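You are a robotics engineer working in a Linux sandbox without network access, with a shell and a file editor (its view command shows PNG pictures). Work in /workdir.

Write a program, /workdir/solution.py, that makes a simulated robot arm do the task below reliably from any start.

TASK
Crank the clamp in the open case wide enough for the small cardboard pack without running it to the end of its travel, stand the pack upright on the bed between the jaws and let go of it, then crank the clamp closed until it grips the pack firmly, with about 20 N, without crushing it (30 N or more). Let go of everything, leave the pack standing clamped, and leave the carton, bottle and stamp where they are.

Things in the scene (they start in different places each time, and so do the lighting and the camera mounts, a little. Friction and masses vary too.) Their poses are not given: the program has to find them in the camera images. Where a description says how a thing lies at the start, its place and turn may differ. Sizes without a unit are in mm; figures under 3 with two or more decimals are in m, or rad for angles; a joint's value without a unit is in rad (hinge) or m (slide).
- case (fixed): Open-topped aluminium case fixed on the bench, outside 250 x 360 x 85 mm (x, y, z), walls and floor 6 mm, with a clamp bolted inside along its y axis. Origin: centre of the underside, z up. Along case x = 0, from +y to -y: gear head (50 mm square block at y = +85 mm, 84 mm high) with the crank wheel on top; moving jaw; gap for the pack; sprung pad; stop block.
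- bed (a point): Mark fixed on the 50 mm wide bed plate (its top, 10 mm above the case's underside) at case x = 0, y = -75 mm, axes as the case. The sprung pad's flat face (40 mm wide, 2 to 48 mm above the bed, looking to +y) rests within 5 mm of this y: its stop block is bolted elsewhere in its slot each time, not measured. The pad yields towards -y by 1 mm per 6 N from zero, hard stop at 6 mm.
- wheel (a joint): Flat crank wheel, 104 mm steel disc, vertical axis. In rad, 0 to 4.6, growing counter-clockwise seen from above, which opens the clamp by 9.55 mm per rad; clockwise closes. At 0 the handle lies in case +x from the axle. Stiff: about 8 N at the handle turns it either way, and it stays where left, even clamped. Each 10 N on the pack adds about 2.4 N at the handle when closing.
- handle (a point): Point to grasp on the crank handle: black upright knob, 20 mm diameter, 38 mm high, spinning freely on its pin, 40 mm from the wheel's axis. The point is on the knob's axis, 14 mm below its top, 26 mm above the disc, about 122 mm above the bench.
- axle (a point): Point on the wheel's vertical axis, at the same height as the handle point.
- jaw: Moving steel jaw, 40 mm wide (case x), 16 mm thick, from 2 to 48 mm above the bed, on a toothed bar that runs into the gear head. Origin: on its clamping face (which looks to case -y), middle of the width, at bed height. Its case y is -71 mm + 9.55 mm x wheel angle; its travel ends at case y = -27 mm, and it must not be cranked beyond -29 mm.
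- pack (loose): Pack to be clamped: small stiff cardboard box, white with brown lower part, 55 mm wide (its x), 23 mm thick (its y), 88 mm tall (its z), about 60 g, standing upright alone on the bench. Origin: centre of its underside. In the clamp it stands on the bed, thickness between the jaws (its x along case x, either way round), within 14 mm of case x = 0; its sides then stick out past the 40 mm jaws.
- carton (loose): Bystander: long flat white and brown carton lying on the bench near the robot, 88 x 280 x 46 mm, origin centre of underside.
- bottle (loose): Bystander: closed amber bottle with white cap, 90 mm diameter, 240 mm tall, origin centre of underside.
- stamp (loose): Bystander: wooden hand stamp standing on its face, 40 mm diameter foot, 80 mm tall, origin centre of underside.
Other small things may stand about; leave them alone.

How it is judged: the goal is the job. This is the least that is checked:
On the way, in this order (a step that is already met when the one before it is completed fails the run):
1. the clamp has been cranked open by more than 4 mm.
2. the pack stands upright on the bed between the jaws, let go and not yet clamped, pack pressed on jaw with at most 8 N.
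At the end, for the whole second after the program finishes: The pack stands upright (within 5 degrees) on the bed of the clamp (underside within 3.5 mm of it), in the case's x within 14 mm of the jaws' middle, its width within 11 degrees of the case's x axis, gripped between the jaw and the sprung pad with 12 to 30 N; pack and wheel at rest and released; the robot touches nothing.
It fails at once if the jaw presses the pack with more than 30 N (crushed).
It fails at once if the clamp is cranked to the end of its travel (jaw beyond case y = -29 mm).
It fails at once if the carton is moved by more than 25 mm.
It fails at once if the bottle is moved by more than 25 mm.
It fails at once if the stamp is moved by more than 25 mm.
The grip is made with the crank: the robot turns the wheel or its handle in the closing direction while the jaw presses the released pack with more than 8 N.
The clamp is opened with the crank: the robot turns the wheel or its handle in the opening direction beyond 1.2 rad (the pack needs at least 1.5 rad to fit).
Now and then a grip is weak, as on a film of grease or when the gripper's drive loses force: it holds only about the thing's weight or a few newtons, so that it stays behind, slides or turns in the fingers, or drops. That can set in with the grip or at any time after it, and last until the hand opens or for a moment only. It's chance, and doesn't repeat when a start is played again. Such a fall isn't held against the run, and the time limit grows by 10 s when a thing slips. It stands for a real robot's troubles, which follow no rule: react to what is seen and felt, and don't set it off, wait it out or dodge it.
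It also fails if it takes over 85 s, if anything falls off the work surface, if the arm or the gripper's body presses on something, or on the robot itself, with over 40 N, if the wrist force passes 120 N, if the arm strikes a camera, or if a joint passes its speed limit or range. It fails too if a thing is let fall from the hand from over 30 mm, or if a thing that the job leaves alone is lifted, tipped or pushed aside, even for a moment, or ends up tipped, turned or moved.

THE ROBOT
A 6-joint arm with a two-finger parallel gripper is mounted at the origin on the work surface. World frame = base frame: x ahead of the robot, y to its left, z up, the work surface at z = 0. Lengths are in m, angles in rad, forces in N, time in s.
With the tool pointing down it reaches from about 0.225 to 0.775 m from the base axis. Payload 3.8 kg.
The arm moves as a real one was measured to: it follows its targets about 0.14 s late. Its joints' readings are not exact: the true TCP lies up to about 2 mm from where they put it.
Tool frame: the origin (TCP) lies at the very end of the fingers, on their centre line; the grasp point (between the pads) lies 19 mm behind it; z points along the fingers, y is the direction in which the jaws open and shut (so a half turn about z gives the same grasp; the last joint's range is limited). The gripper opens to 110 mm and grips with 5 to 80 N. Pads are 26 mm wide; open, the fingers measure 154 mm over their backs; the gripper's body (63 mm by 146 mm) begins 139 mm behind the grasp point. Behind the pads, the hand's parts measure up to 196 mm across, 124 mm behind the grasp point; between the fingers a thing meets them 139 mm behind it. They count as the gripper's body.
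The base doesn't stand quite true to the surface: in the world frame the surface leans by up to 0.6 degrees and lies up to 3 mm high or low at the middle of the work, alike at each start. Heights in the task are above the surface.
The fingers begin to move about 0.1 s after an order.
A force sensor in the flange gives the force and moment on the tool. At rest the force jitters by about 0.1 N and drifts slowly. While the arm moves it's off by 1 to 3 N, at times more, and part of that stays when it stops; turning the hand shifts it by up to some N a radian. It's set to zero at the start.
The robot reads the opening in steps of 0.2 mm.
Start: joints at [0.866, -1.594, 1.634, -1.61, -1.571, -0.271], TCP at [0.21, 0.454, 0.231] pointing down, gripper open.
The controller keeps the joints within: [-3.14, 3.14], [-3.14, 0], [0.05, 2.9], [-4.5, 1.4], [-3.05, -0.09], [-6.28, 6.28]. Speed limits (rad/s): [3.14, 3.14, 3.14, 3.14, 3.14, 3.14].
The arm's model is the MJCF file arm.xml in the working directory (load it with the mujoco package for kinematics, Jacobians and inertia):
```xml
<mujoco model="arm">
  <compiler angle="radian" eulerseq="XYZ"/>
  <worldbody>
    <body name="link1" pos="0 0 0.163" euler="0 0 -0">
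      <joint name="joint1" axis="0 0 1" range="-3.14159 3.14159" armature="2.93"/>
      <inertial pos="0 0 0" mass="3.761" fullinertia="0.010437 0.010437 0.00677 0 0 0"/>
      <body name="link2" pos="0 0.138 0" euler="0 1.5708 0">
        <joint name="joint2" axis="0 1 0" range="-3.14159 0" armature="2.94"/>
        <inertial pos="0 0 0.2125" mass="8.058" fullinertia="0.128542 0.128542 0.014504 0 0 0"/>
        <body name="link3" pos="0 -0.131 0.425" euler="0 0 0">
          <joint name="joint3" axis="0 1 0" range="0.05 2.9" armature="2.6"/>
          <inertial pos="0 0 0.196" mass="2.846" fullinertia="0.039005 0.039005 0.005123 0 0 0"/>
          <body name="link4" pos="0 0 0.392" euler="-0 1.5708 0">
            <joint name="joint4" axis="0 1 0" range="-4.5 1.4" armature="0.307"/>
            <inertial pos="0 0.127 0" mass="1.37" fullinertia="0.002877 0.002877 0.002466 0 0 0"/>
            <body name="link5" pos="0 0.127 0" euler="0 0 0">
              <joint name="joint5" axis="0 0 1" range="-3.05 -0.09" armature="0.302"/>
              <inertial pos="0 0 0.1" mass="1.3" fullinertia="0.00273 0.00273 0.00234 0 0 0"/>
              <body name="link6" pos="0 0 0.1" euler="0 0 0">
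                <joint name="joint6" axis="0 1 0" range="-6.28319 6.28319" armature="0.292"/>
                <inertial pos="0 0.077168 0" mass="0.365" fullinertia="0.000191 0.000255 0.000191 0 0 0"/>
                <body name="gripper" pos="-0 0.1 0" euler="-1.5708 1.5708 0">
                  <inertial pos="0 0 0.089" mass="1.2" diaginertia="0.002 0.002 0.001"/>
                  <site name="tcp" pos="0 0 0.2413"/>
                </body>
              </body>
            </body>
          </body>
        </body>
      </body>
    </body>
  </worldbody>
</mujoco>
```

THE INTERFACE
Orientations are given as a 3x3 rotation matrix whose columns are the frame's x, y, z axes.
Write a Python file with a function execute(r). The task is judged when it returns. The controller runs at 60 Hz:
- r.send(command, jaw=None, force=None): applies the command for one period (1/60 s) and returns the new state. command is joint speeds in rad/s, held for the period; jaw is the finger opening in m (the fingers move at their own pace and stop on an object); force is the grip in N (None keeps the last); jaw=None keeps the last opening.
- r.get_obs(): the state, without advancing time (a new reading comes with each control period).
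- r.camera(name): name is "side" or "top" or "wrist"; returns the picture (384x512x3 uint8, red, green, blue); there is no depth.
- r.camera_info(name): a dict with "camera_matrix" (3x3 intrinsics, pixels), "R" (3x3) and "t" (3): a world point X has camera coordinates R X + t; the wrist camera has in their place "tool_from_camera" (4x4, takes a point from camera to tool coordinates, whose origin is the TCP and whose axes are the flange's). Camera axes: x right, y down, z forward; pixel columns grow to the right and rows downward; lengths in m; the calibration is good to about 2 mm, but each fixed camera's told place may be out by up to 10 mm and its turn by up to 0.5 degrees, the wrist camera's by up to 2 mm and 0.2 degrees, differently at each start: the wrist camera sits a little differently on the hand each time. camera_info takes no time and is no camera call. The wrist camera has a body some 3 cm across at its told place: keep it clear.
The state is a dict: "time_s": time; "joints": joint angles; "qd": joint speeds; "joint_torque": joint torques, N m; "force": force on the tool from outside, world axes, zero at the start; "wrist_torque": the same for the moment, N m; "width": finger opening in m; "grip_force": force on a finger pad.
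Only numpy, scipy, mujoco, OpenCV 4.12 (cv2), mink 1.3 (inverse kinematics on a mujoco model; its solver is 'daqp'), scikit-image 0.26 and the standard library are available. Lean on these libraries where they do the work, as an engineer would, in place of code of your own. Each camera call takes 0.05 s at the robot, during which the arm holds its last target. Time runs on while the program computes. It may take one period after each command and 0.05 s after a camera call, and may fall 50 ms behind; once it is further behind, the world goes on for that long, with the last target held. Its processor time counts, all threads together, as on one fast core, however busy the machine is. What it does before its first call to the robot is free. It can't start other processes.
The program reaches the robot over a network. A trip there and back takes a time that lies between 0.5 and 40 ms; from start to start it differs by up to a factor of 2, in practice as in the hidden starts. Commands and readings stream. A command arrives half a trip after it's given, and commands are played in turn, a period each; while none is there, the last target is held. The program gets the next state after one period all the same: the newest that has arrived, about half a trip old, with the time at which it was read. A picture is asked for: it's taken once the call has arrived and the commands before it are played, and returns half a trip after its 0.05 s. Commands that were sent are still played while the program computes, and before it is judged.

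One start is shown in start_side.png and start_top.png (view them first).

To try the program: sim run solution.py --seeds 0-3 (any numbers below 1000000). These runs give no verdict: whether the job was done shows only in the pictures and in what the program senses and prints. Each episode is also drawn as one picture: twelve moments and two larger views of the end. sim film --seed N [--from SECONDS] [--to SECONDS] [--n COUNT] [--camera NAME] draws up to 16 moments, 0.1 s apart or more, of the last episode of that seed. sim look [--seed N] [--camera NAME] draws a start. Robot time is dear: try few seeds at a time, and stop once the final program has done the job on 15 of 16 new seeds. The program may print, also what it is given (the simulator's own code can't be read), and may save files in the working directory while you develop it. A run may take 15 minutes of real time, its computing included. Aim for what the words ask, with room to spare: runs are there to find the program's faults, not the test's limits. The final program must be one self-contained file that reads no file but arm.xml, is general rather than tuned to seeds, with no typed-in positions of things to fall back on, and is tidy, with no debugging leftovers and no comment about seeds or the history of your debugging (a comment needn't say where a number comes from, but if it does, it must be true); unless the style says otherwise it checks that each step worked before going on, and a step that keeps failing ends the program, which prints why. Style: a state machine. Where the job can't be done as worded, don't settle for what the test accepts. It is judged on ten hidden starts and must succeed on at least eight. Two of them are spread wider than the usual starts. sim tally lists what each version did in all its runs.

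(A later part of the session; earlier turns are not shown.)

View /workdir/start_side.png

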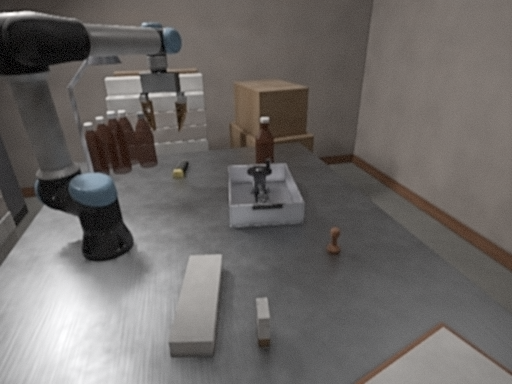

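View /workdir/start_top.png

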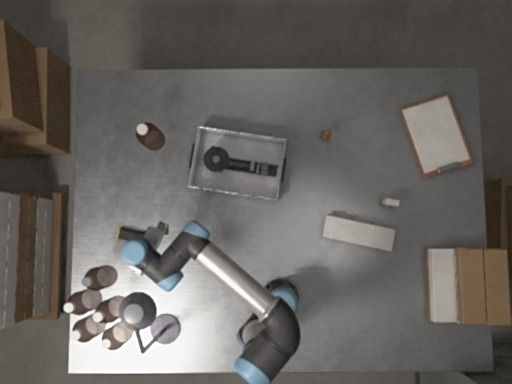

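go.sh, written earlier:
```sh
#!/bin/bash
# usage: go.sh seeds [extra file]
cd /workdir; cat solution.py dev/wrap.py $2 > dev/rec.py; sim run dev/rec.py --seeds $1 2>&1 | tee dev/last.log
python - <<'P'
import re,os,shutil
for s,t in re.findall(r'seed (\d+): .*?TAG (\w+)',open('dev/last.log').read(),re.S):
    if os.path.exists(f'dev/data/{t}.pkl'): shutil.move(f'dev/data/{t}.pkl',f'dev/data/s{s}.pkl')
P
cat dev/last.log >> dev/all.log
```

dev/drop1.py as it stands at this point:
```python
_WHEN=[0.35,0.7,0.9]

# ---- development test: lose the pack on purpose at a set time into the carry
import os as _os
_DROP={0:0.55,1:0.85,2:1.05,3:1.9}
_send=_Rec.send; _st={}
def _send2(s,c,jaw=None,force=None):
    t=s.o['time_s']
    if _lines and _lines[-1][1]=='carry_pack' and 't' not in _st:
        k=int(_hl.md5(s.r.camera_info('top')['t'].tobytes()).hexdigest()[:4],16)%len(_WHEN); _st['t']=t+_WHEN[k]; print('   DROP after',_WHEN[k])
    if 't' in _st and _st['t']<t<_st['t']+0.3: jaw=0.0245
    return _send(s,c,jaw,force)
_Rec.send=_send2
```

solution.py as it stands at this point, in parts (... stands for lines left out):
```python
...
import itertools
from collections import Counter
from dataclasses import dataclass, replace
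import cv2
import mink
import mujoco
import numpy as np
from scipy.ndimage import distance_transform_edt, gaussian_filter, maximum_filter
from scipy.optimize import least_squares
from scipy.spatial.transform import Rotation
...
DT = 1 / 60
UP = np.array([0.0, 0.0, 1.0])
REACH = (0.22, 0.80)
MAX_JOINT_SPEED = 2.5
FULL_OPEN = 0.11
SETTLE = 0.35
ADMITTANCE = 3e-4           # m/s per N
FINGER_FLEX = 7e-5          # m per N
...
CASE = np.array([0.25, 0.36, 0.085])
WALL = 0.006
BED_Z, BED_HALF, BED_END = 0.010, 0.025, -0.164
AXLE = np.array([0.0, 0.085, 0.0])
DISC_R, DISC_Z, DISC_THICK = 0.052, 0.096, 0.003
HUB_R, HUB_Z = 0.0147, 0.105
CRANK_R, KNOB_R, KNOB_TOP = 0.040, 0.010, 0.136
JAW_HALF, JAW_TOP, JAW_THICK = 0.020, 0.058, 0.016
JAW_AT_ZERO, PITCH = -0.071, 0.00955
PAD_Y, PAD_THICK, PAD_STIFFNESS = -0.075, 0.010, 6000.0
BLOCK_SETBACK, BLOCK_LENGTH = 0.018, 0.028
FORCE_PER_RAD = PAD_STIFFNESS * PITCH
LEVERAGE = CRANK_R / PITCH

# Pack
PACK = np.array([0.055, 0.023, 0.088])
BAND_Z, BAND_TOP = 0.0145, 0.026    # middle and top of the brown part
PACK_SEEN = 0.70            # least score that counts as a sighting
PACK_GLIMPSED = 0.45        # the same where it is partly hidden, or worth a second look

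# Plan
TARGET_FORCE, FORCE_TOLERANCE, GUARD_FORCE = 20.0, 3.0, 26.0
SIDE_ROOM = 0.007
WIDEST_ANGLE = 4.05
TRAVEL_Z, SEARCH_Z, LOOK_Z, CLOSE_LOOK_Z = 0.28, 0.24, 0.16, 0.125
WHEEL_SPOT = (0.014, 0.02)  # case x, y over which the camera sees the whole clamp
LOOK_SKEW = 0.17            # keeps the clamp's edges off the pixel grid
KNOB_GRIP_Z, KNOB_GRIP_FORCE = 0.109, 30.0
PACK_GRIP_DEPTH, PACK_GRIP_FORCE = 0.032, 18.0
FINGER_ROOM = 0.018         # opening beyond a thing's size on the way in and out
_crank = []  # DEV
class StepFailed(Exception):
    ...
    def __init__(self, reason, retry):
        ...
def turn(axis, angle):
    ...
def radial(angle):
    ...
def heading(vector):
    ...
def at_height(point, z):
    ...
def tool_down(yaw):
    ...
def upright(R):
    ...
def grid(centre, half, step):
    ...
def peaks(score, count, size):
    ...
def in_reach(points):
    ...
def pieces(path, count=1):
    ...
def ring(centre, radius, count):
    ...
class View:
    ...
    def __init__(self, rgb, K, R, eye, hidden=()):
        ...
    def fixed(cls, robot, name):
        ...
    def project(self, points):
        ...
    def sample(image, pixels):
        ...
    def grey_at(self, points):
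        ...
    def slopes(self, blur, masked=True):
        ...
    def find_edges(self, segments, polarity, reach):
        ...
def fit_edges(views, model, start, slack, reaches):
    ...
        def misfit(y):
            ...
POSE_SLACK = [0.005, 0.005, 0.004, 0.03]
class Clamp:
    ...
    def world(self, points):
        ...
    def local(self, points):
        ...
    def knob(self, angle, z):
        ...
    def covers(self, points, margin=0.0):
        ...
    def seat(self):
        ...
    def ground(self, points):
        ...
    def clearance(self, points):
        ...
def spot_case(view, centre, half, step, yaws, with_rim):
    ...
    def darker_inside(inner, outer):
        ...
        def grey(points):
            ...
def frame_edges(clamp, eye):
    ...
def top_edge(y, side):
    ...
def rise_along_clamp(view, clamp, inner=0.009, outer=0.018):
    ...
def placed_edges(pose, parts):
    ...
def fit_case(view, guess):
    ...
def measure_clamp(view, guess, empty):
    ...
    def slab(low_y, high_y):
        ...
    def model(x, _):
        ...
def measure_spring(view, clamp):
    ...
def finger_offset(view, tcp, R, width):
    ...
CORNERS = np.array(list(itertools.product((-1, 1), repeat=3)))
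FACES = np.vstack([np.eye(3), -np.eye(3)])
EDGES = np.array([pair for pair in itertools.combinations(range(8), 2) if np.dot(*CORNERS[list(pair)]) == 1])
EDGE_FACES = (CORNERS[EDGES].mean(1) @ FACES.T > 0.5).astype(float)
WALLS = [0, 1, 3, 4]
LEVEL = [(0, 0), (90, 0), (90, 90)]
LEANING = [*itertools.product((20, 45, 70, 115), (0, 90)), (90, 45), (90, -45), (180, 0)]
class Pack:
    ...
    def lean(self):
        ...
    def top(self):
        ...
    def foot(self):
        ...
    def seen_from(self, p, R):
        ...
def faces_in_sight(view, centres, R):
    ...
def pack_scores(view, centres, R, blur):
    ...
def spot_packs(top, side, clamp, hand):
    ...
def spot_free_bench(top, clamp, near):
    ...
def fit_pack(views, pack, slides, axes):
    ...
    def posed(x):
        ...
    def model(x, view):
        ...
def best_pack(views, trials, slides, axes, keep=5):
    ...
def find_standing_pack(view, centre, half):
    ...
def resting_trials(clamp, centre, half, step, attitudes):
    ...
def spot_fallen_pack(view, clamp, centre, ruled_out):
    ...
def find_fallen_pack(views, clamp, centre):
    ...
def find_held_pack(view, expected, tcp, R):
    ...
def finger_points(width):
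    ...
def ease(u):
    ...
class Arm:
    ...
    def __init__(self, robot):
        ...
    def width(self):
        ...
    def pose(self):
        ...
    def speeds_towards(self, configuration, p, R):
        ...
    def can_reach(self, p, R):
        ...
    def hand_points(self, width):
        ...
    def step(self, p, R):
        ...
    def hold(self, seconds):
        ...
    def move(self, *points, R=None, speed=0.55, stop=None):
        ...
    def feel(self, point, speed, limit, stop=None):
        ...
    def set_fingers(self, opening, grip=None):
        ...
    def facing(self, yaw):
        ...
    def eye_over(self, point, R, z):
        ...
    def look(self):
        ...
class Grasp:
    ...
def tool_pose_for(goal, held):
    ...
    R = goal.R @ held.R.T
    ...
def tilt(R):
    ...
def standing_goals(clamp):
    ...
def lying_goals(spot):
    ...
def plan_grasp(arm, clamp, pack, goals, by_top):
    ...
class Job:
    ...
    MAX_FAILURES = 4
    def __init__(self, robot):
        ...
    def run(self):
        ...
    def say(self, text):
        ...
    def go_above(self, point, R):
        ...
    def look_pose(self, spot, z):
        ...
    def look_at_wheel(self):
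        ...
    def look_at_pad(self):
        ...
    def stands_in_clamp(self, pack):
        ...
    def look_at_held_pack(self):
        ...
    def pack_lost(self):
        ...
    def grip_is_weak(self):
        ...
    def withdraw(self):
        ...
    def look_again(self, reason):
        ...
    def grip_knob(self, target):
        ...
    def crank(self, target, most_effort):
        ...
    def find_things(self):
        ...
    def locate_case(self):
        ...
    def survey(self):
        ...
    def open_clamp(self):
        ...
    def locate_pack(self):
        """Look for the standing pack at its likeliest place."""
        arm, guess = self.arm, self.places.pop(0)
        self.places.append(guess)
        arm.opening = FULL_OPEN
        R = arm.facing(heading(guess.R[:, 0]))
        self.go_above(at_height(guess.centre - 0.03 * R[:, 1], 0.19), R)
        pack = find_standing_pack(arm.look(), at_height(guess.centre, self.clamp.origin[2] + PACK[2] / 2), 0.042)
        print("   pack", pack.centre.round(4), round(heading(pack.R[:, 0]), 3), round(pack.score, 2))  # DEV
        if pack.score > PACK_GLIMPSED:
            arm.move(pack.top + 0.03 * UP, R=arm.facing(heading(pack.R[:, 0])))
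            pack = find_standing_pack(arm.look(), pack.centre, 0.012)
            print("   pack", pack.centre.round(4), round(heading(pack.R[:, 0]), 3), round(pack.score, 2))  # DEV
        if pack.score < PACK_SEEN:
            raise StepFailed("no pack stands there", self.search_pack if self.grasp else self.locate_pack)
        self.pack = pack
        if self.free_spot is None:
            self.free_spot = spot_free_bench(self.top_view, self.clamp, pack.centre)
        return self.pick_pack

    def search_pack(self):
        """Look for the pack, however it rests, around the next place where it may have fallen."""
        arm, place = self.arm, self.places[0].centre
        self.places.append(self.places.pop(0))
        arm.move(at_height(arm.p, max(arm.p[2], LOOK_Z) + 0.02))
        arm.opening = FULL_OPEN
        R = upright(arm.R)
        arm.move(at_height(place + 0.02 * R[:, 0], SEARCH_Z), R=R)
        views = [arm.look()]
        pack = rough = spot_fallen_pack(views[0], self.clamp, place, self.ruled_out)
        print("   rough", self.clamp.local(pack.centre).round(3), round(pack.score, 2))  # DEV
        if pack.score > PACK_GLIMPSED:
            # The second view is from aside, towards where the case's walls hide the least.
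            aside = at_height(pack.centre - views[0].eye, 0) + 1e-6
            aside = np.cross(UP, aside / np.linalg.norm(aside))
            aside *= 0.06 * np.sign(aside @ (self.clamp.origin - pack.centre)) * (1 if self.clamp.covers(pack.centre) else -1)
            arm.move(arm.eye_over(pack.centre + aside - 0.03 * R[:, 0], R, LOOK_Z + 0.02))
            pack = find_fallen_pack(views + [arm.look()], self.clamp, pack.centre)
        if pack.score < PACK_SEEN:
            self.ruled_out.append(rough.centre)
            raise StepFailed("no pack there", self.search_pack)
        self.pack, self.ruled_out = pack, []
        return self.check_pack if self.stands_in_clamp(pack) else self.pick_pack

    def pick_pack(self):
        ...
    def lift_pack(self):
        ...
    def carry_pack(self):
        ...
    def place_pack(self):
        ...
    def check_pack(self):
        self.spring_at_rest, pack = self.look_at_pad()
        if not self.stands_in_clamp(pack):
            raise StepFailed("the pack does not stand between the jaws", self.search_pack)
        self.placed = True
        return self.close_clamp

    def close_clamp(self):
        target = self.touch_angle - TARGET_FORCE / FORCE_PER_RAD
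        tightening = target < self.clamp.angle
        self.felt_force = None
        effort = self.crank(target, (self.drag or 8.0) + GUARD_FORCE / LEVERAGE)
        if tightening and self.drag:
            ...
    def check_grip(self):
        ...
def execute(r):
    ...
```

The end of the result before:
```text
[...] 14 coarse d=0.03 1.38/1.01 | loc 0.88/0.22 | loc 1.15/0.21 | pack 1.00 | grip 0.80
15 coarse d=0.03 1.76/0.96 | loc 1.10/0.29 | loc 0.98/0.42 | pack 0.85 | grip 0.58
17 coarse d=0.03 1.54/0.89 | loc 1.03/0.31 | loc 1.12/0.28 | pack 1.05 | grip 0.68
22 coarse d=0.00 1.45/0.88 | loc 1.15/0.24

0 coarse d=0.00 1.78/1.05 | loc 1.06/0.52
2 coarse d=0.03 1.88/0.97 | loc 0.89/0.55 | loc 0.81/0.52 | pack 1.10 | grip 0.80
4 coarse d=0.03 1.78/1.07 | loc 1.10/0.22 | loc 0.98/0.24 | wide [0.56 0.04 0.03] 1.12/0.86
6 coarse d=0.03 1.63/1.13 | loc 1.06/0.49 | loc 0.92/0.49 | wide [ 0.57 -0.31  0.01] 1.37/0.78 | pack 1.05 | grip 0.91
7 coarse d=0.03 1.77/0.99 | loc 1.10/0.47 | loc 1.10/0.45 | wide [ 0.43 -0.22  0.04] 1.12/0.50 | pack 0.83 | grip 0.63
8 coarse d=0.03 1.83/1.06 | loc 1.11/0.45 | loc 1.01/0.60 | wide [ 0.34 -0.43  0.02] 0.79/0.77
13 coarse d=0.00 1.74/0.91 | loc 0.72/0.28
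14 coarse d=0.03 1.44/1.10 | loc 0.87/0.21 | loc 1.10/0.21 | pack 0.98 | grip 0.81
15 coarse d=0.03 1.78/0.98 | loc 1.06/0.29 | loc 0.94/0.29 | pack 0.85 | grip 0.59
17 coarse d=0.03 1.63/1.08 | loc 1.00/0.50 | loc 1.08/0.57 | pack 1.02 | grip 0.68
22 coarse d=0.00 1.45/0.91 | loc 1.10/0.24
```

```bash
cd /workdir; python - <<'E'
exec(open('dev/ed.py').read())
sub("PACK_SEEN = 0.70 ","PACK_SEEN = 0.62 "); sub("PACK_GLIMPSED = 0.45","PACK_GLIMPSED = 0.40")
sub('''        if pack.score < PACK_SEEN:
            self.ruled_out''','''        if pack.score < PACK_SEEN + 0.08:     # with every pose allowed, chance fits score higher
            self.ruled_out''')
save()
E
(echo '_WHEN=[0.35,0.7,0.9]'; cat dev/drop.py) > dev/drop1.py; dev/go.sh 4,8 dev/drop1.py | grep -v "case fit\|clamp fit\|grip give\|locate_case\|finger\ off"
(echo '_WHEN=[1.25,2.2]'; cat dev/drop.py; cat <<'E'
def _send3(s,c,jaw=None,force=None):
    t=s.o['time_s']
    if _lines and _lines[-1][1]=='close_clamp' and _crank and t-_crank[-1][0]<.1 and 'k' not in _st and _crank[-1][1]<_job[0].touch_angle+.5: _st['k']=t; print('   KNOB weak')
    if 'k' in _st and t<_st['k']+1.2 and jaw==0: jaw=0.032
    return _send2(s,c,jaw,force)
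_Rec.send=_send3
E
) > dev/drop2.py; dev/go.sh 9,10 dev/drop2.py | grep -v "case fit\|clamp fit\|grip give\|locate_case\|finger\ off"
```

```text
seed 4: ran (55.13 s, 4.28 s of it while the program computed)
  peaks (forces smoothed over 0.04 s; joint_speed as a share of its limit): {'wrist_N': 17.55, 'joint_speed': 0.75}
  printed:
    TAG f2ba32
      0.0 s  find_things
       case [0.501 0.087 0.   ] 0.86 [(array([ 0.52, -0.24]), 1.76), (array([ 0.736, -0.2  ]), 0.94), (array([0.112, 0.736]), 0.88), (array([ 0.384, -0.352]), 0.77)]
      3.6 s  survey
      4.4 s  wheel at 0.70 rad, the jaws will meet the pack at 1.817 rad
      4.4 s  open_clamp
       crank [ 0.696  3.283 -0.001] give [ 0.26 -1.09  0.06] effort 9.3 8.41
     12.1 s  survey
     13.1 s  wheel at 3.30 rad, the jaws will meet the pack at 1.811 rad
     13.1 s  locate_pack
       pack [ 0.5282 -0.2323  0.0391] 2.438 1.14
       pack [ 0.5282 -0.2335  0.0391] 2.44 1.07
     16.1 s  pick_pack
       grasp [ 0.5282 -0.2335  0.0511] [ 0.  0. -1.] 0.023
     17.9 s  lift_pack
       held [ 0. -0.  0.] 0.0 0.87 0.022152
     18.7 s  carry_pack
       DROP after 0.9
     20.5 s  carry_pack failed: the pack fell from the fingers
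     20.5 s  search_pack
       rough [-0.003 -0.08   0.022] 1.0
       fallen [(array([ 0.0166, -0.1112,  0.0375]), 90.0, 0.54), (array([ 0.0157, -0.0714,  0.0524]), 109.2, 0.67)]
     23.6 s  search_pack failed: no pack there
     23.6 s  search_pack
       rough [ 0.078 -0.268  0.012] 1.58
       fallen [(array([ 0.0789, -0.2663,  0.0115]), 90.0, 1.58), (array([ 0.0778, -0.2673,  0.0158]), 93.2, 1.48)]
     28.2 s  pick_pack
       grasp [ 0.5132 -0.2077  0.0066] [ 0.03  0.77 -0.64] 0.055
     32.4 s  lift_pack
       held [ 2.5 -0.   5.2] 1.0 0.93 0.053463
     33.2 s  carry_pack
       held [1.1 0.  3.4] 2.0 0.9 0.053463
     36.3 s  place_pack
       place [ 0.     -0.      0.0031]
     40.5 s  check_pack
       in clamp [ 0.0002 -0.0519  0.054 ] -0.006 1.05 0.00875
     42.6 s  close_clamp
       crank [ 3.301  1.465 -0.   ] give [ 2.27 -2.13 -1.03] effort 13.83 13.4
     50.6 s  survey
     52.3 s  check_grip
       in clamp [-0.0001 -0.0682  0.054 ] -0.021 0.72 0.00495
     53.7 s  grip 20.9 N (wheel 20.2, pad 22.8, crank 20.9)
     53.7 s  done: the pack stands clamped
seed 8: ran (65.25 s, 3.3 s of it while the program computed)
  peaks (forces smoothed over 0.04 s; joint_speed as a share of its limit): {'wrist_N': 15.17, 'joint_speed': 0.59}
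  printed:
    TAG c70c4f
      0.0 s  find_things
       case [0.567 0.054 0.   ] 0.82 [(array([ 0.464, -0.312]), 1.89), (array([ 0.36 , -0.336]), 1.07), (array([ 0.352, -0.424]), 1.02), (array([0.112, 0.728]), 0.91)]
      3.5 s  survey
      4.4 s  wheel at 0.85 rad, the jaws will meet the pack at 1.860 rad
      4.4 s  open_clamp
       crank [ 0.854  3.326 -0.001] give [ 0.25 -0.75 -0.53] effort 9.2 7.77
     11.9 s  survey
     12.9 s  wheel at 3.34 rad, the jaws will meet the pack at 1.843 rad
     12.9 s  locate_pack
       pack [ 0.461  -0.2995  0.0412] 2.839 1.16
       pack [ 0.4614 -0.3002  0.0412] 2.839 1.1
     15.9 s  pick_pack
       grasp [ 0.4614 -0.3002  0.0532] [ 0.  0. -1.] 0.023
     17.7 s  lift_pack
       held [0. 0. 0.] 0.0 0.8 0.022152
     18.5 s  carry_pack
       DROP after 0.7
     20.2 s  carry_pack failed: the pack fell from the fingers
     20.2 s  search_pack
       rough [-0.16  -0.183  0.012] 0.98
       fallen [(array([-0.1589, -0.1809,  0.0115]), 90.0, 1.3), (array([-0.1579, -0.1813,  0.0146]), 86.4, 1.32)]
     23.3 s  pick_pack
       grasp [ 0.4483 -0.1463  0.0087] [-0.  0. -1.] 0.088
     26.1 s  lift_pack
       held [-0.3 -0.  -4. ] 1.0 0.55 0.086052
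     26.8 s  carry_pack
       held [-0.  0. -2.] 0.0 0.74 0.086052
     28.9 s  place_pack
       place [-0.      0.      0.0005]
     33.5 s  search_pack
       rough [-0.192 -0.505  0.012] 1.35
       fallen [(array([-0.1928, -0.5045,  0.0115]), 90.0, 1.48), (array([-0.193 , -0.5043,  0.0109]), 87.5, 1.5)]
     36.7 s  pick_pack
       grasp [ 0.4699 -0.4549  0.0087] [ 0.46 -0.45 -0.77] 0.055
     40.6 s  lift_pack
       held [ 4.5  0.  -1.7] 1.0 0.86 0.053463
     41.3 s  carry_pack
       held [ 8. -0.  6.] 0.0 0.9 0.053463
     45.2 s  place_pack
       place [ 0.      0.     -0.0036]
     50.5 s  check_pack
       in clamp [-0.0012 -0.0605  0.054 ] -0.016 0.99 0.00865
     52.6 s  close_clamp
       crank [3.336 1.502 0.001] give [ 1.68 -2.41 -1.1 ] effort 13.11 12.77
     60.7 s  survey
     62.4 s  check_grip
       in clamp [-0.0011 -0.0682  0.054 ] 0.007 0.81 0.0052
     63.8 s  grip 20.7 N (wheel 20.2, pad 20.7, crank 20.9)
     63.8 s  done: the pack stands clamped
seed 4 drawn, picture: /workdir/pics/film_17_4.png
seed 8 drawn, picture: /workdir/pics/film_17_8.png
2 run
seed 9: ran (45.82 s, 1.38 s of it while the program computed)
  peaks (forces smoothed over 0.04 s; joint_speed as a share of its limit): {'wrist_N': 13.56, 'joint_speed': 0.79}
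  printed:
    TAG b1eb5d
      0.0 s  find_things
       case [0.487 0.029 0.   ] 0.79 [(array([ 0.6  , -0.272]), 1.76), (array([ 0.696, -0.192]), 0.89), (array([ 0.296, -0.424]), 0.78), (array([0.472, 0.232]), 0.76)]
      3.6 s  survey
      4.5 s  wheel at 0.76 rad, the jaws will meet the pack at 2.399 rad
      4.5 s  open_clamp
       crank [ 0.759  3.865 -0.   ] give [ 0.16 -1.6  -1.06] effort 9.04 8.26
     12.6 s  survey
     13.5 s  wheel at 3.88 rad, the jaws will meet the pack at 2.404 rad
     13.5 s  locate_pack
       pack [ 0.5844 -0.2706  0.0424] 2.616 1.05
       pack [ 0.5849 -0.2709  0.0424] 2.614 1.18
     16.4 s  pick_pack
       grasp [ 0.5849 -0.2709  0.0544] [ 0.  0. -1.] 0.023
     18.3 s  lift_pack
       held [0.5 0.  2. ] 1.0 0.8 0.021939
     19.1 s  carry_pack
       DROP after 2.2
       held [-0. -0.  1.] 0.0 0.91 0.021939
     21.0 s  place_pack
       place [ 0.0002 -0.0001  0.0869]
     23.1 s  check_pack
       in clamp [-0.0073 -0.049   0.054 ] 0.06 0.97 0.00835
     24.6 s  close_clamp
       KNOB weak
       crank [3.877 2.052 0.827] give [-1.55  0.68  0.2 ] effort 4.73 0.06
     31.2 s  close_clamp failed: the knob slipped in the fingers
     31.2 s  survey
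     32.9 s  check_grip
       in clamp [-0.0077 -0.0535  0.054 ] -0.007 0.92 0.00815
     34.2 s  grip 0.6 N (wheel 0.0, pad 1.2)
     34.2 s  check_grip failed: the grip is not yet right
     34.2 s  close_clamp
       crank [2.971 2.052 0.001] give [-1.99  1.2  -0.73] effort 14.27 14.26
     41.4 s  survey
     43.0 s  check_grip
       in clamp [-0.0077 -0.0624  0.054 ] -0.014 0.79 0.00485
     44.4 s  grip 21.0 N (wheel 20.2, pad 21.0, crank 25.1)
     44.4 s  done: the pack stands clamped
seed 10: ran (44.98 s, 1.32 s of it while the program computed)
  peaks (forces smoothed over 0.04 s; joint_speed as a share of its limit): {'wrist_N': 17.73, 'joint_speed': 0.52}
  printed:
    TAG d90fdc
      0.0 s  find_things
       case [ 0.617 -0.03   0.   ] 0.8 [(array([ 0.456, -0.264]), 1.53), (array([ 0.368, -0.192]), 0.89), (array([ 0.552, -0.264]), 0.89), (array([0.76 , 0.144]), 0.73)]
      4.0 s  survey
      4.8 s  wheel at 0.64 rad, the jaws will meet the pack at 1.592 rad
      4.8 s  open_clamp
       crank [ 0.637  3.058 -0.002] give [ 0.27 -0.39  0.1 ] effort 8.68 8.33
     12.3 s  survey
     13.3 s  wheel at 3.07 rad, the jaws will meet the pack at 1.584 rad
     13.3 s  locate_pack
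       pack [ 0.4623 -0.2627  0.0399] 2.818 0.91
       pack [ 0.4621 -0.2643  0.0399] 2.733 1.11
     16.0 s  pick_pack
       grasp [ 0.4621 -0.2643  0.0519] [ 0.  0. -1.] 0.023
     17.8 s  lift_pack
       held [1. 0. 3.] 0.0 0.85 0.022152
     18.6 s  carry_pack
       DROP after 2.2
       held [-0.5  0.  -0. ] 1.0 0.81 0.022152
     20.4 s  place_pack
       place [ 0.0002 -0.0001  0.0653]
     22.7 s  check_pack
       in clamp [-0.0001 -0.0621  0.054 ] 0.037 1.04 0.00835
     24.1 s  close_clamp
       KNOB weak
       crank [3.072 1.239 0.847] give [ 0.57 -2.98 -0.45] effort 5.28 0.03
     30.6 s  close_clamp failed: the knob slipped in the fingers
     30.6 s  survey
     32.0 s  check_grip
       in clamp [-0.0001 -0.0621  0.054 ] -0.022 1.02 0.00835
     33.5 s  grip 0.0 N (wheel 0.0, pad 0.0)
     33.5 s  check_grip failed: the grip is not yet right
     33.5 s  close_clamp
       crank [2.16  1.239 0.001] give [ 1.4  -3.67 -0.91] effort 14.08 13.52
     40.5 s  survey
     42.0 s  check_grip
       in clamp [-0.     -0.0707  0.054 ] -0.003 0.71 0.00485
     43.4 s  grip 21.0 N (wheel 20.5, pad 21.0, crank 21.7)
     43.4 s  done: the pack stands clamped
seed 9 drawn, picture: /workdir/pics/film_19_9.png
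seed 10 drawn, picture: /workdir/pics/film_19_10.png
2 run
grep: warning: stray \ before white space
grep: warning: stray \ before white space
```

View /workdir/pics/film_17_8.png

```bash
cd /workdir; cat solution.py | sed -n '/^class Arm/,$p'
```

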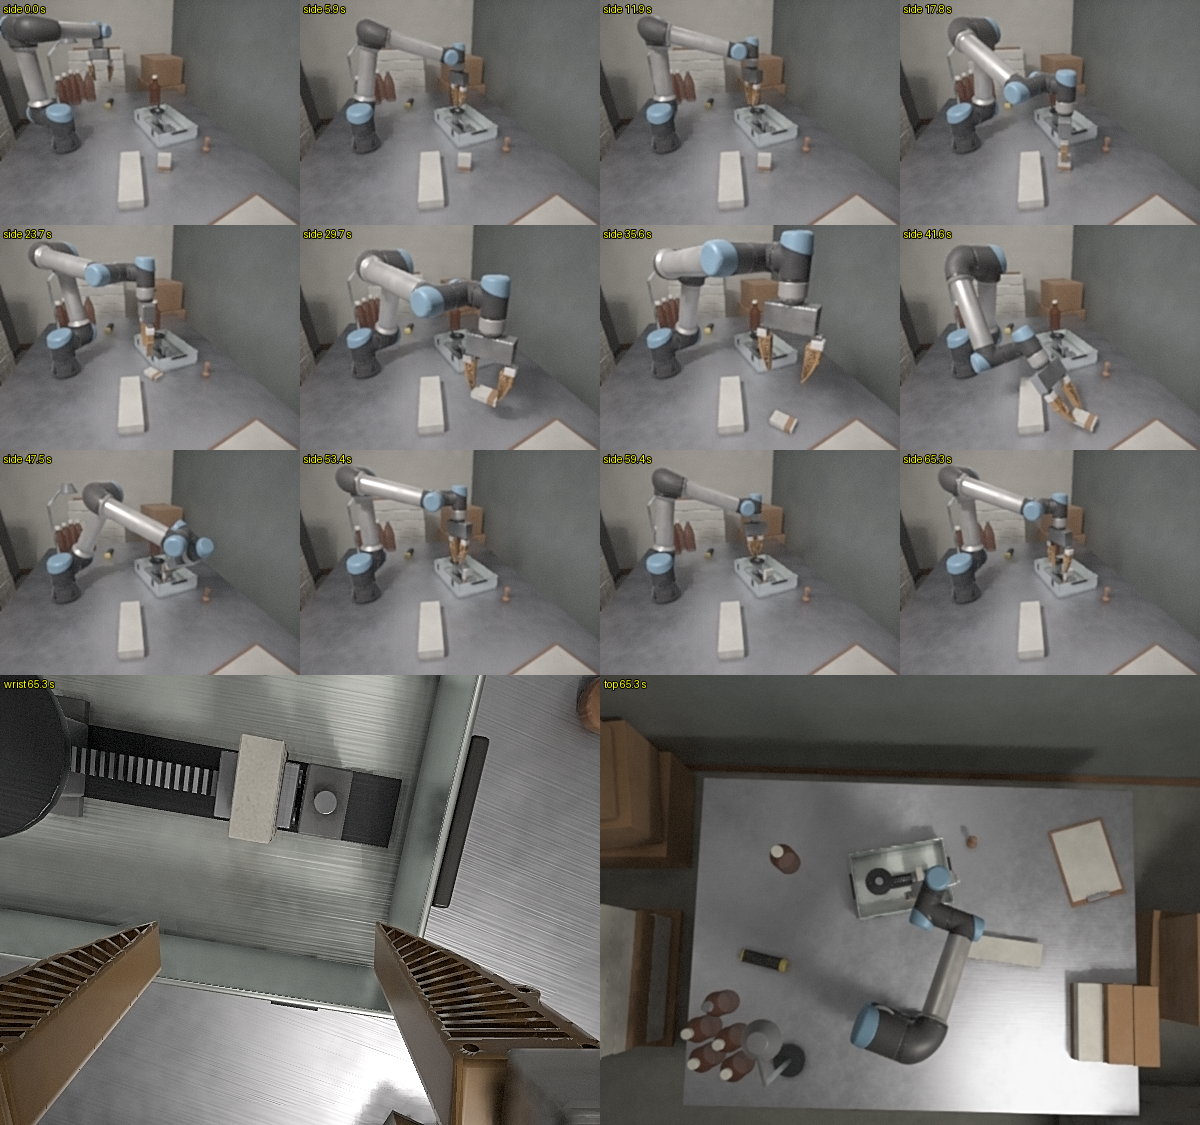

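```text
class Arm:
    """Cartesian motion and the wrist camera. `p` and `R` are the commanded tool pose."""

    def __init__(self, robot):
        model = mujoco.MjModel.from_xml_path("arm.xml")
        self.command, self.measured, self.trial = (mink.Configuration(model) for _ in range(3))
        self.task = mink.FrameTask("tcp", "site", position_cost=1.0, orientation_cost=0.3)
        self.limits = [mink.ConfigurationLimit(model, min_distance_from_limits=0.05)]
        self.robot = robot
        self.state = robot.get_obs()
        self.command.update(np.array(self.state["joints"]))
        self.p, self.R = self.pose()
        info = robot.camera_info("wrist")
        self.K, self.mount = info["camera_matrix"], np.array(info["tool_from_camera"])
        self.opening, self.grip = FULL_OPEN, PACK_GRIP_FORCE

    @property
    def width(self):
        return self.state["width"]

    def pose(self):
        self.measured.update(np.array(self.state["joints"]))
        tcp = self.measured.get_transform_frame_to_world("tcp", "site")
        return tcp.translation(), tcp.rotation().as_matrix()

    def speeds_towards(self, configuration, p, R):
        self.task.set_target(mink.SE3.from_rotation_and_translation(mink.SO3.from_matrix(R), p))
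        return mink.solve_ik(configuration, [self.task], DT, "daqp", damping=1e-6, limits=self.limits)

    def can_reach(self, p, R):
        """Whether the pose is in reach, with the wrist high and the camera clear of the forearm."""
        self.trial.update(self.command.q)
        for _ in range(40):
            speeds = self.speeds_towards(self.trial, p, R)
            self.trial.integrate_inplace(speeds, DT / max(1.0, np.abs(speeds).max() * DT / 0.2))
        elbow, forearm_end, wrist = (self.trial.data.body(f"link{i}").xpos for i in (3, 4, 5))
        camera = p + R @ self.mount[:3, 3]
        apart = np.linalg.norm(np.linspace(elbow, forearm_end, 20) - camera, axis=1).min()
        return (np.linalg.norm(self.task.compute_error(self.trial)) < 1e-3 and self.trial.q[2] > 0.35
                and min(forearm_end[2], wrist[2]) > 0.16 and apart > 0.1)

    def hand_points(self, width):
        """Points on the fingers, the gripper's body and the camera, in the tool's frame."""
        body = list(itertools.product((-0.032, 0.032), np.linspace(-0.085, 0.085, 7), np.arange(-0.14, -0.25, -0.02)))
        return np.vstack([finger_points(width), body, self.mount[:3, 3] + 0.025 * CORNERS])

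    def step(self, p, R):
        self.p, self.R = p, R
        speeds = self.speeds_towards(self.command, p, R)
        speeds /= max(1.0, np.abs(speeds).max() / MAX_JOINT_SPEED)
        self.command.integrate_inplace(speeds, DT)
        self.state = self.robot.send(speeds, self.opening, self.grip)

    def hold(self, seconds):
        """Stay put; returns the mean force of the last tenth of a second."""
        forces = []
        for _ in range(round(seconds / DT)):
            self.step(self.p, self.R)
            forces.append(self.state["force"])
        return np.mean(forces[-6:], 0)

    def move(self, *points, R=None, speed=0.55, stop=None):
        """Move through `points` with rounded corners, turning to R on the longest leg.

        Returns False, with the arm held where it is, as soon as `stop()` is true."""
        p0, R0 = self.p, self.R
        legs = np.diff([p0, *points], axis=0)
        lengths = np.linalg.norm(legs, axis=1)
        spin = np.zeros(3) if R is None else Rotation.from_matrix(R @ R0.T).as_rotvec()
        if abs(spin[2]) > 0.5 and abs(self.command.q[5] - spin[2]) > 5.3:
            spin *= 1 - 2 * np.pi / np.linalg.norm(spin)    # the other way round, for the last joint's range
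        times = np.maximum(1.875 * lengths / speed, 0.1 + 1.7 * np.sqrt(lengths))
        main = np.argmax(np.linalg.norm(legs[:, :2], axis=1))
        times[main] = max(times[main], 1.875 * np.linalg.norm(spin) / 2.0)
        starts = np.r_[0, np.cumsum(times[:-1] - 0.3 * np.minimum(times[:-1], times[1:]))]
        for t in np.arange(DT, starts[-1] + times[-1] + DT, DT):
            done = ease((t - starts) / times)
            self.step(p0 + done @ legs, turn(spin, done[main]) @ R0)
            if stop and stop():
                self.move(self.pose()[0], R=self.pose()[1], speed=2.0)
                return False
        return True

    def feel(self, point, speed, limit, stop=None):
        """Move straight to `point` unless the force against the motion passes `limit`."""
        rest = self.hold(0.1)
        direction = (point - self.p) / np.linalg.norm(point - self.p)
        return self.move(point, speed=speed,
                         stop=lambda: (rest - self.state["force"]) @ direction > limit or (stop and stop()))

    def set_fingers(self, opening, grip=None):
        """Order the fingers and wait until they have stopped."""
        self.opening, self.grip = opening, grip or self.grip
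        self.hold(0.25)
        for _ in range(20):
            before = self.width
            self.hold(0.07)
            if abs(self.width - before) < 0.0005:
                break

    def facing(self, yaw):
        """Tool down with its x along `yaw` or against it, whichever is the shorter turn."""
        now = heading(self.R[:, 0])
        return tool_down(now + (yaw - now + np.pi / 2) % np.pi - np.pi / 2)

    def eye_over(self, point, R, z):
        """The TCP place, at height z, that puts the camera straight above `point`."""
        return at_height(point - R @ self.mount[:3, 3], z)

    def look(self):
        self.hold(SETTLE)
        rgb = self.robot.camera("wrist")
        self.hold(2 * DT)
        p, R = self.pose()
        points = finger_points(self.width)
        fingers = [points[side * points[:, 1] > 0] @ R.T + p for side in (-1, 1)]
        return View(rgb, self.K, (R @ self.mount[:3, :3]).T, p + R @ self.mount[:3, 3], fingers)


# ---------------------------------------------------------------- grasping the pack

@dataclass
class Grasp:
    p: np.ndarray
    R: np.ndarray
    size: float     # of the pack between the fingers
    goal: Pack      # where the pack is to be put


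def tool_pose_for(goal, held):
    """The tool pose that brings a pack, held at `held` in the tool's frame, to `goal`."""
    R = goal.R @ held.R.T
    return goal.centre - R @ held.centre, R


def tilt(R):
    return np.arccos(np.clip(-R[2, 2], -1, 1))


def standing_goals(clamp):
    return [Pack(clamp.seat() + PACK[2] / 2 * UP, turn(UP, clamp.yaw + flip)) for flip in (0, np.pi)]


def lying_goals(spot):
    """Lying at `spot` with its top towards the robot, from where it is easily stood up."""
    turns = [turn(UP, heading(-spot)) @ turn([0, 1, 0], np.pi / 2) @ turn(UP, roll) for roll in np.arange(4) * np.pi / 2]
    return [Pack(spot + np.abs(R[2]) @ PACK / 2 * UP, R) for R in turns]


def plan_grasp(arm, clamp, pack, goals, by_top):
    """A grasp that can both take the pack as it rests and put it at one of `goals`, or None.

    A standing pack is taken from above by its thickness; a fallen one with the hand slanted."""
    options = []
    for axis, side, slant in itertools.product(range(2 if by_top else 3), (1, -1), np.radians(np.arange(-170, 181, 10))):
        jaws = side * pack.R[:, axis]
        approach = turn(jaws, slant) @ -pack.R[:, 2 if axis < 2 else 0]
        R = np.column_stack([np.cross(jaws, approach), jaws, approach])
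        if tilt(R) > np.radians(62):
            continue
        near_top = PACK[2] / 2 - PACK_GRIP_DEPTH + 0.012 * abs(np.sin(slant))
        holds = [near_top] if by_top else [0.0] if axis == 2 else [0.0, 0.025, -0.025]
        for along, goal in itertools.product(holds, goals):
            p = pack.centre + along * pack.R[:, 2]
            end = tool_pose_for(goal, pack.seen_from(p, R))
            if tilt(end[1]) < np.radians(72):
                turning = Rotation.from_matrix([R @ arm.R.T, end[1] @ R.T]).magnitude().sum()
                cost = tilt(R) ** 2 + tilt(end[1]) ** 2 + 0.3 * (axis != 1) + 0.03 * turning + 5 * abs(along)
                options.append((cost, Grasp(p, R, PACK[axis], goal), end))
    for _, grasp, end in sorted(options, key=lambda option: option[0]):
        hand = arm.hand_points(grasp.size + FINGER_ROOM)
        way_in = [(grasp.p - back * grasp.R[:, 2], grasp.R) for back in (0, 0.02, 0.04, 0.06)]
        if (all(clamp.clearance(hand @ R.T + p) > 0.002 for p, R in way_in + [end])
                and all(arm.can_reach(p, R) for p, R in (way_in[0], way_in[-1], end))):
            return grasp
    return None


# ---------------------------------------------------------------- the job

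class Job:
    """The state machine: each state is a method that returns the next state."""

    MAX_FAILURES = 4

    def __init__(self, robot):
        self.robot = robot
        self.arm = Arm(robot)
        self.clamp = None
        self.give = np.zeros(3)     # where the hand feels the crank, from where the camera sees it
        self.drag = None            # force at the knob that turns the unloaded wheel
        self.touch_angle = None     # wheel angle at which the jaws meet the pack
        self.spring_at_rest = None
        self.felt_force = None      # on the pack, as felt at the knob
        self.places = []            # where the pack may be, likeliest first
        self.ruled_out = []         # places where it was looked for in vain
        self.top_view = None
        self.free_spot = None       # on the bench, to lay the pack on
        self.pack = None
        self.grasp = None
        self.held = None            # the pack's pose in the tool's frame
        self.placed = False

    def run(self):
        state, failures = self.find_things, Counter()
        while state:
            self.say(state.__name__)
            try:
                state = state()
            except StepFailed as failure:
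                self.say(f"{state.__name__} failed: {failure}")
                failures[state.__name__] += 1
                if failure.retry is None or failures[state.__name__] >= self.MAX_FAILURES:
                    self.say(f"giving up: {failure}")
                    return
                state = failure.retry

    def say(self, text):
        print(f"{self.arm.state['time_s']:5.1f} s  {text}")

    # ---- helpers

    def go_above(self, point, R):
        """Rise clear of the knob, then go to `point`."""
        arm = self.arm
        rise = [at_height(arm.p, LOOK_Z)] if arm.p[2] < LOOK_Z - 0.01 else []
        arm.move(*rise, point, R=R)

    def look_pose(self, spot, z):
        """Tool pose with the camera above `spot` (case x, y) and the hand on the robot's side."""
        outward = radial(self.clamp.yaw) @ self.clamp.origin > 0
        R = tool_down(self.clamp.yaw + np.pi * outward + LOOK_SKEW)
        return self.arm.eye_over(self.clamp.world([*spot, 0]), R, z), R

    def look_at_wheel(self):
        self.arm.opening = FULL_OPEN
        self.go_above(*self.look_pose(WHEEL_SPOT, LOOK_Z))
        return self.arm.look()

    def look_at_pad(self):
        """Look straight down into the spring's gap; returns that gap and the pack in the clamp."""
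        arm, clamp = self.arm, self.clamp
        point, R = self.look_pose((0, clamp.pad - 0.015), CLOSE_LOOK_Z)
        arm.opening = FULL_OPEN
        arm.move(at_height(point, max(arm.p[2], CLOSE_LOOK_Z)), point, R=R)
        view = arm.look()
        pack = find_standing_pack(view, clamp.seat() + PACK[2] / 2 * UP, 0.018)
        print("   in clamp", clamp.local(pack.centre).round(4), round(np.sin(heading(pack.R[:, 0]) - clamp.yaw), 3), round(pack.score, 2), round(measure_spring(view, clamp), 5))  # DEV
        return measure_spring(view, clamp), pack

    def stands_in_clamp(self, pack):
        x, y, z = self.clamp.local(pack.foot) - self.clamp.local(self.clamp.seat())
        square = abs(pack.R[:, 0] @ radial(self.clamp.yaw)) > np.cos(np.radians(12))
        return (pack.score > PACK_GLIMPSED and square and pack.lean < np.radians(5)
                and abs(x) < 0.010 and abs(y) < SIDE_ROOM + 0.003 and abs(z) < 0.008)

    def look_at_held_pack(self):
        """The pack's pose in the tool's frame, or None if it is not seen in the fingers."""
        view = self.arm.look()
        p, R = self.arm.pose()
        pack = find_held_pack(view, Pack(p + R @ self.held.centre, R @ self.held.R), p, R).seen_from(p, R)
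        print("   held", ((pack.centre - self.held.centre) * 1e3).round(1), np.degrees(Rotation.from_matrix(pack.R @ self.held.R.T).magnitude()).round(1), round(pack.score, 2), self.arm.width)  # DEV
        return pack if pack.score > PACK_GLIMPSED and not self.pack_lost() else None

    def pack_lost(self):
        return self.arm.width < self.grasp.size - 0.006

    def grip_is_weak(self):
        return self.arm.state["grip_force"] < 0.5 * self.arm.grip

    def withdraw(self):
        """Open the fingers a little, back off along them and stand the hand up."""
        arm = self.arm
        arm.set_fingers(self.grasp.size + FINGER_ROOM)
        back = arm.p - 0.05 * arm.R[:, 2]
        arm.move(back, at_height(back, max(back[2] + 0.01, CLOSE_LOOK_Z)))
        if tilt(arm.R) > 0.1:
            arm.move(at_height(arm.p, LOOK_Z + 0.02), R=upright(arm.R))

    def look_again(self, reason):
        """The failure for a pack that was not taken, and is probably where it was."""
        self.places = [self.pack]
        easy = self.pack.lean < 0.1 and not self.clamp.covers(self.pack.centre)
        return StepFailed(reason, self.locate_pack if easy else self.search_pack)

    def grip_knob(self, target):
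        """Take hold of the knob, yielding sideways to it; returns the force reading without load."""
        arm, clamp = self.arm, self.clamp
        knob = clamp.knob(clamp.angle, KNOB_GRIP_Z)
        arm.opening = 2 * KNOB_R + FINGER_ROOM + 0.004
        # At the target a pad pushes the knob squarely, so that it cannot lag by sliding.
        self.go_above(at_height(knob + self.give, LOOK_Z - 0.005), arm.facing(clamp.yaw + target))
        arm.hold(0.1)
        if not arm.feel(knob + self.give, 0.15, 10.0):
            self.give = np.zeros(3)
            raise StepFailed("the fingers met something above the knob", self.survey)
        rest = arm.hold(0.35)
        arm.grip = KNOB_GRIP_FORCE
        for t in np.arange(0, 1.4, DT):
            arm.opening = np.interp(t, (0, 0.9, 1.0), (2 * KNOB_R + 0.010, 2 * KNOB_R - 0.006, 0))
            self.give = self.give + ADMITTANCE * DT * ((arm.state["force"] - rest) @ arm.R[:, 1]) * arm.R[:, 1]
            arm.step(knob + self.give, arm.R)
        print("   grip give", np.round(self.give @ arm.R * 1e3, 2), arm.width)  # DEV
        return rest

    def crank(self, target, most_effort):
        """Turn the wheel to `target`, or until it takes `most_effort` at the knob, and let go.

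        Returns the force at the knob that the last bit of turning took."""
        arm, clamp = self.arm, self.clamp
        rest = self.grip_knob(target)
        give, angle, sense = self.give, clamp.angle, np.sign(target - clamp.angle)
        rate = effort = idle = arrived = 0.0
        trouble = None
        while arrived < 0.15 and not trouble:
            spoke = clamp.local(arm.pose()[0] - give) - AXLE
            reached = angle + (heading(spoke) - angle + np.pi) % (2 * np.pi) - np.pi
            outward = radial(clamp.yaw + reached)
            backward = sense * np.cross(outward, UP)
            force = arm.state["force"] - rest
            effort += 0.2 * (force @ backward - effort)
            give = give + ADMITTANCE * DT * ((force @ outward) * outward + force[2] * UP)
            left = sense * (target - reached) + FINGER_FLEX * effort / CRANK_R
            going = left > 0.008 and effort < most_effort and not arrived
            rate = min(rate + 3.0 * DT, 1.2, 2.0 * left + 0.04) if going else 0.0
            arrived += DT * (not going)
            angle += sense * rate * DT
            idle = idle + DT if effort < 3.0 or self.grip_is_weak() else 0.0
            _crank.append((arm.state["time_s"], angle, reached, effort, force @ outward, *(give @ arm.R)))  # DEV
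            if not KNOB_R < arm.width < 2.5 * KNOB_R or idle > 0.6:
                trouble = "the knob slipped in the fingers"
            elif np.linalg.norm(force) > 35 or np.linalg.norm(give) > 0.008 or abs(angle - reached) > 0.4:
                trouble = "the hand strays from the crank's circle"
            arm.step(clamp.knob(angle, KNOB_GRIP_Z) + give, arm.R)
        loaded = arm.hold(0.1)
        if trouble:
            arm.move(arm.pose()[0])
        arm.set_fingers(max(arm.width, 2 * KNOB_R) + FINGER_ROOM)
        last_effort = (loaded - arm.hold(0.2)) @ backward
        print("   crank", np.round([clamp.angle, target, left], 3), "give", np.round(give @ arm.R * 1e3, 2), "effort", round(effort, 2), round(last_effort, 2))  # DEV
        arm.move(at_height(arm.p, LOOK_Z - 0.005))
        if trouble:
            raise StepFailed(trouble, self.survey)
        self.give = give * [1, 1, 0]
        return last_effort

    # ---- states

    def find_things(self):
        """Find the case and the pack roughly with the fixed cameras."""
        arm = self.arm
        top = self.top_view = View.fixed(self.robot, "top")
        side = View.fixed(self.robot, "side")
        self.clamp, score = spot_case(top, np.zeros(3), REACH[1], 0.005, np.radians(np.arange(0, 360, 2)), True)
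        if score < 0.55:
            raise StepFailed("the case is not in the top picture", self.find_things)
        self.places = spot_packs(top, side, self.clamp, arm.p)
        print("   case", self.clamp.origin.round(3), round(score, 2), [(p.centre.round(3)[:2], round(float(p.score), 2)) for p in self.places])  # DEV
        point, R = self.look_pose(WHEEL_SPOT, LOOK_Z + 0.03)
        arm.move(at_height(arm.p, TRAVEL_Z), at_height(point, TRAVEL_Z), point, R=R, speed=0.6)
        return self.locate_case

    def locate_case(self):
        """Correct the wrist camera's mount by the finger tips, and find the case with it."""
        arm = self.arm
        arm.move(self.look_pose(WHEEL_SPOT, LOOK_Z + 0.03)[0])
        view = arm.look()
        offset = finger_offset(view, *arm.pose(), arm.width)
        print("   finger offset", round(offset, 5))  # DEV
        arm.mount[1, 3] -= offset
        yaws = self.clamp.yaw + np.radians(np.arange(-10, 10.1, 0.5))
        self.clamp, _ = spot_case(view, self.clamp.world(AXLE), 0.04, 0.002, yaws, False)
        clamp = fit_case(view, self.clamp)
        if clamp is None:
            raise StepFailed("the clamp is not under the hand", self.locate_case)
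        self.clamp = clamp
        return self.survey

    def survey(self):
        """Measure the wheel and the jaws, and decide what comes next."""
        clamp = measure_clamp(self.look_at_wheel(), self.clamp, not self.placed)
        if clamp is None:
            raise StepFailed("the clamp could not be measured", self.locate_case)
        self.clamp = clamp
        if self.placed:
            return self.check_grip
        room = clamp.jaw - clamp.pad - PACK[1]
        touch = clamp.angle - room / PITCH
        self.touch_angle = touch if self.touch_angle is None else (self.touch_angle + touch) / 2
        self.say(f"wheel at {clamp.angle:.2f} rad, the jaws will meet the pack at {touch:.3f} rad")
        return self.locate_pack if room > 1.5 * SIDE_ROOM else self.open_clamp

    def open_clamp(self):
        target = min(self.touch_angle + 2 * SIDE_ROOM / PITCH, WIDEST_ANGLE)
        if target < self.clamp.angle + 0.05:
            raise StepFailed("the clamp does not open wide enough", None)
        self.drag = self.crank(target, 25.0)
        return self.survey

    def locate_pack(self):
        """Look for the standing pack at its likeliest place."""
        arm, guess = self.arm, self.places.pop(0)
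        self.places.append(guess)
        arm.opening = FULL_OPEN
        R = arm.facing(heading(guess.R[:, 0]))
        self.go_above(at_height(guess.centre - 0.03 * R[:, 1], 0.19), R)
        pack = find_standing_pack(arm.look(), at_height(guess.centre, self.clamp.origin[2] + PACK[2] / 2), 0.042)
        print("   pack", pack.centre.round(4), round(heading(pack.R[:, 0]), 3), round(pack.score, 2))  # DEV
        if pack.score > PACK_GLIMPSED:
            arm.move(pack.top + 0.03 * UP, R=arm.facing(heading(pack.R[:, 0])))
            pack = find_standing_pack(arm.look(), pack.centre, 0.012)
            print("   pack", pack.centre.round(4), round(heading(pack.R[:, 0]), 3), round(pack.score, 2))  # DEV
        if pack.score < PACK_SEEN:
            raise StepFailed("no pack stands there", self.search_pack if self.grasp else self.locate_pack)
        self.pack = pack
        if self.free_spot is None:
            self.free_spot = spot_free_bench(self.top_view, self.clamp, pack.centre)
        return self.pick_pack

    def search_pack(self):
        """Look for the pack, however it rests, around the next place where it may have fallen."""
        arm, place = self.arm, self.places[0].centre
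        self.places.append(self.places.pop(0))
        arm.move(at_height(arm.p, max(arm.p[2], LOOK_Z) + 0.02))
        arm.opening = FULL_OPEN
        R = upright(arm.R)
        arm.move(at_height(place + 0.02 * R[:, 0], SEARCH_Z), R=R)
        views = [arm.look()]
        pack = rough = spot_fallen_pack(views[0], self.clamp, place, self.ruled_out)
        print("   rough", self.clamp.local(pack.centre).round(3), round(pack.score, 2))  # DEV
        if pack.score > PACK_GLIMPSED:
            # The second view is from aside, towards where the case's walls hide the least.
            aside = at_height(pack.centre - views[0].eye, 0) + 1e-6
            aside = np.cross(UP, aside / np.linalg.norm(aside))
            aside *= 0.06 * np.sign(aside @ (self.clamp.origin - pack.centre)) * (1 if self.clamp.covers(pack.centre) else -1)
            arm.move(arm.eye_over(pack.centre + aside - 0.03 * R[:, 0], R, LOOK_Z + 0.02))
            pack = find_fallen_pack(views + [arm.look()], self.clamp, pack.centre)
        if pack.score < PACK_SEEN + 0.08:     # with every pose allowed, chance fits score higher
            self.ruled_out.append(rough.centre)
            raise StepFailed("no pack there", self.search_pack)
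        self.pack, self.ruled_out = pack, []
        return self.check_pack if self.stands_in_clamp(pack) else self.pick_pack

    def pick_pack(self):
        """Take the pack for the clamp or, where it lies too awkwardly for that, for the open bench."""
        arm, clamp, pack = self.arm, self.clamp, self.pack
        grasp = self.grasp = (plan_grasp(arm, clamp, pack, standing_goals(clamp), True)
                              or plan_grasp(arm, clamp, pack, lying_goals(self.free_spot), False))
        if grasp is None:
            raise self.look_again("the pack lies where the hand cannot take it")
        print("   grasp", grasp.p.round(4), grasp.R[:, 2].round(2), grasp.size)  # DEV
        arm.opening = grasp.size + FINGER_ROOM
        start = grasp.p - 0.055 * grasp.R[:, 2]
        arm.move(at_height(start, arm.p[2]), start, R=grasp.R)
        arm.hold(0.2)
        if not arm.feel(grasp.p, 0.15, 8.0):
            self.withdraw()
            raise self.look_again("the fingers met something beside the pack")
        arm.hold(0.1)
        arm.set_fingers(0.0, PACK_GRIP_FORCE)
        if abs(arm.width - grasp.size) > 0.005:
            arm.set_fingers(min(arm.width + FINGER_ROOM, FULL_OPEN))
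            self.withdraw()
            raise self.look_again("the fingers did not close on the pack")
        self.held = pack.seen_from(grasp.p, grasp.R)
        return self.lift_pack

    def lift_pack(self):
        """Lift the pack a little and see that it comes along."""
        arm = self.arm
        arm.move(self.grasp.p + 0.015 * UP)
        held = self.look_at_held_pack()
        slid = held and np.linalg.norm(held.centre - self.held.centre) > 0.008
        if slid or self.pack_lost() or self.grip_is_weak():
            arm.feel(self.grasp.p, 0.04, 4.0, self.pack_lost)
            self.withdraw()
            raise self.look_again("the pack slipped on lifting")
        return self.carry_pack

    def carry_pack(self):
        arm, clamp = self.arm, self.clamp
        end, R = tool_pose_for(self.grasp.goal, self.held)
        slanted = max(tilt(arm.R), tilt(R)) > 0.3
        way = clamp.local(np.linspace(arm.p, end, 20))
        near_wheel = np.linalg.norm((way - AXLE)[:, :2], axis=1).min() < DISC_R + 0.05
        hang = np.linalg.norm(self.held.centre) + PACK[2] / 2
        z = clamp.origin[2] + (KNOB_TOP if near_wheel or slanted else CASE[2]) + hang + 0.022
        if slanted:
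            carried = (arm.move(at_height(arm.p, z), stop=self.pack_lost)
                       and arm.move(at_height(end, z), R=upright(R), stop=self.pack_lost)
                       and arm.move(at_height(end, z - 0.04), R=R, stop=self.pack_lost))
        else:
            carried = arm.move(at_height(arm.p, z), at_height(end, z), R=R, stop=self.pack_lost)
        held = self.look_at_held_pack() if carried else None
        if self.pack_lost():
            self.places = [replace(self.pack, centre=arm.pose()[0]), self.pack, self.grasp.goal]
            raise StepFailed("the pack fell from the fingers", self.search_pack)
        if held and np.linalg.norm(held.centre - self.held.centre) > 0.004:
            self.held = held
        return self.place_pack

    def place_pack(self):
        """Lower the pack until it is felt to touch, and let go."""
        arm, goal = self.arm, self.grasp.goal
        end, R = tool_pose_for(goal, self.held)
        arm.move(at_height(end, arm.p[2]), R=R)
        arm.feel(end + 0.004 * UP, 0.15, 6.0, self.pack_lost)
        if not self.pack_lost():
            arm.feel(at_height(end, max(end[2] - 0.005, arm.p[2] - 0.012)), 0.008, 2.5, self.pack_lost)
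        print("   place", (arm.p - end).round(4))  # DEV
        if arm.p[2] - end[2] > 0.02 and not self.pack_lost():
            raise StepFailed("the pack met something on the way down", self.carry_pack)
        self.withdraw()
        self.places = [goal]
        return self.check_pack if self.clamp.covers(goal.centre) else self.search_pack

    def check_pack(self):
        self.spring_at_rest, pack = self.look_at_pad()
        if not self.stands_in_clamp(pack):
            raise StepFailed("the pack does not stand between the jaws", self.search_pack)
        self.placed = True
        return self.close_clamp

    def close_clamp(self):
        target = self.touch_angle - TARGET_FORCE / FORCE_PER_RAD
        tightening = target < self.clamp.angle
        self.felt_force = None
        effort = self.crank(target, (self.drag or 8.0) + GUARD_FORCE / LEVERAGE)
        if tightening and self.drag:
            self.felt_force = (effort - self.drag) * LEVERAGE
        return self.survey

    def check_grip(self):
        """Judge the force on the pack by the wheel's angle, the pad's yield and the feel of the crank."""
        spring, pack = self.look_at_pad()
        readings = {"wheel": max(0.0, FORCE_PER_RAD * (self.touch_angle - self.clamp.angle)),
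                    "pad": PAD_STIFFNESS * (self.spring_at_rest - spring)}
        if self.felt_force is not None:
            readings["crank"] = self.felt_force
        force = np.median(list(readings.values()))
        self.say(f"grip {force:.1f} N (" + ", ".join(f"{name} {value:.1f}" for name, value in readings.items()) + ")")
        if not self.stands_in_clamp(pack):
            raise StepFailed("the pack no longer stands between the jaws", None)
        if abs(force - TARGET_FORCE) > FORCE_TOLERANCE:
            if force > 8.0:
                self.touch_angle = self.clamp.angle + force / FORCE_PER_RAD
            raise StepFailed("the grip is not yet right", self.close_clamp)
        self.say("done: the pack stands clamped")
        return None


def execute(r):
    Job(r).run()
```

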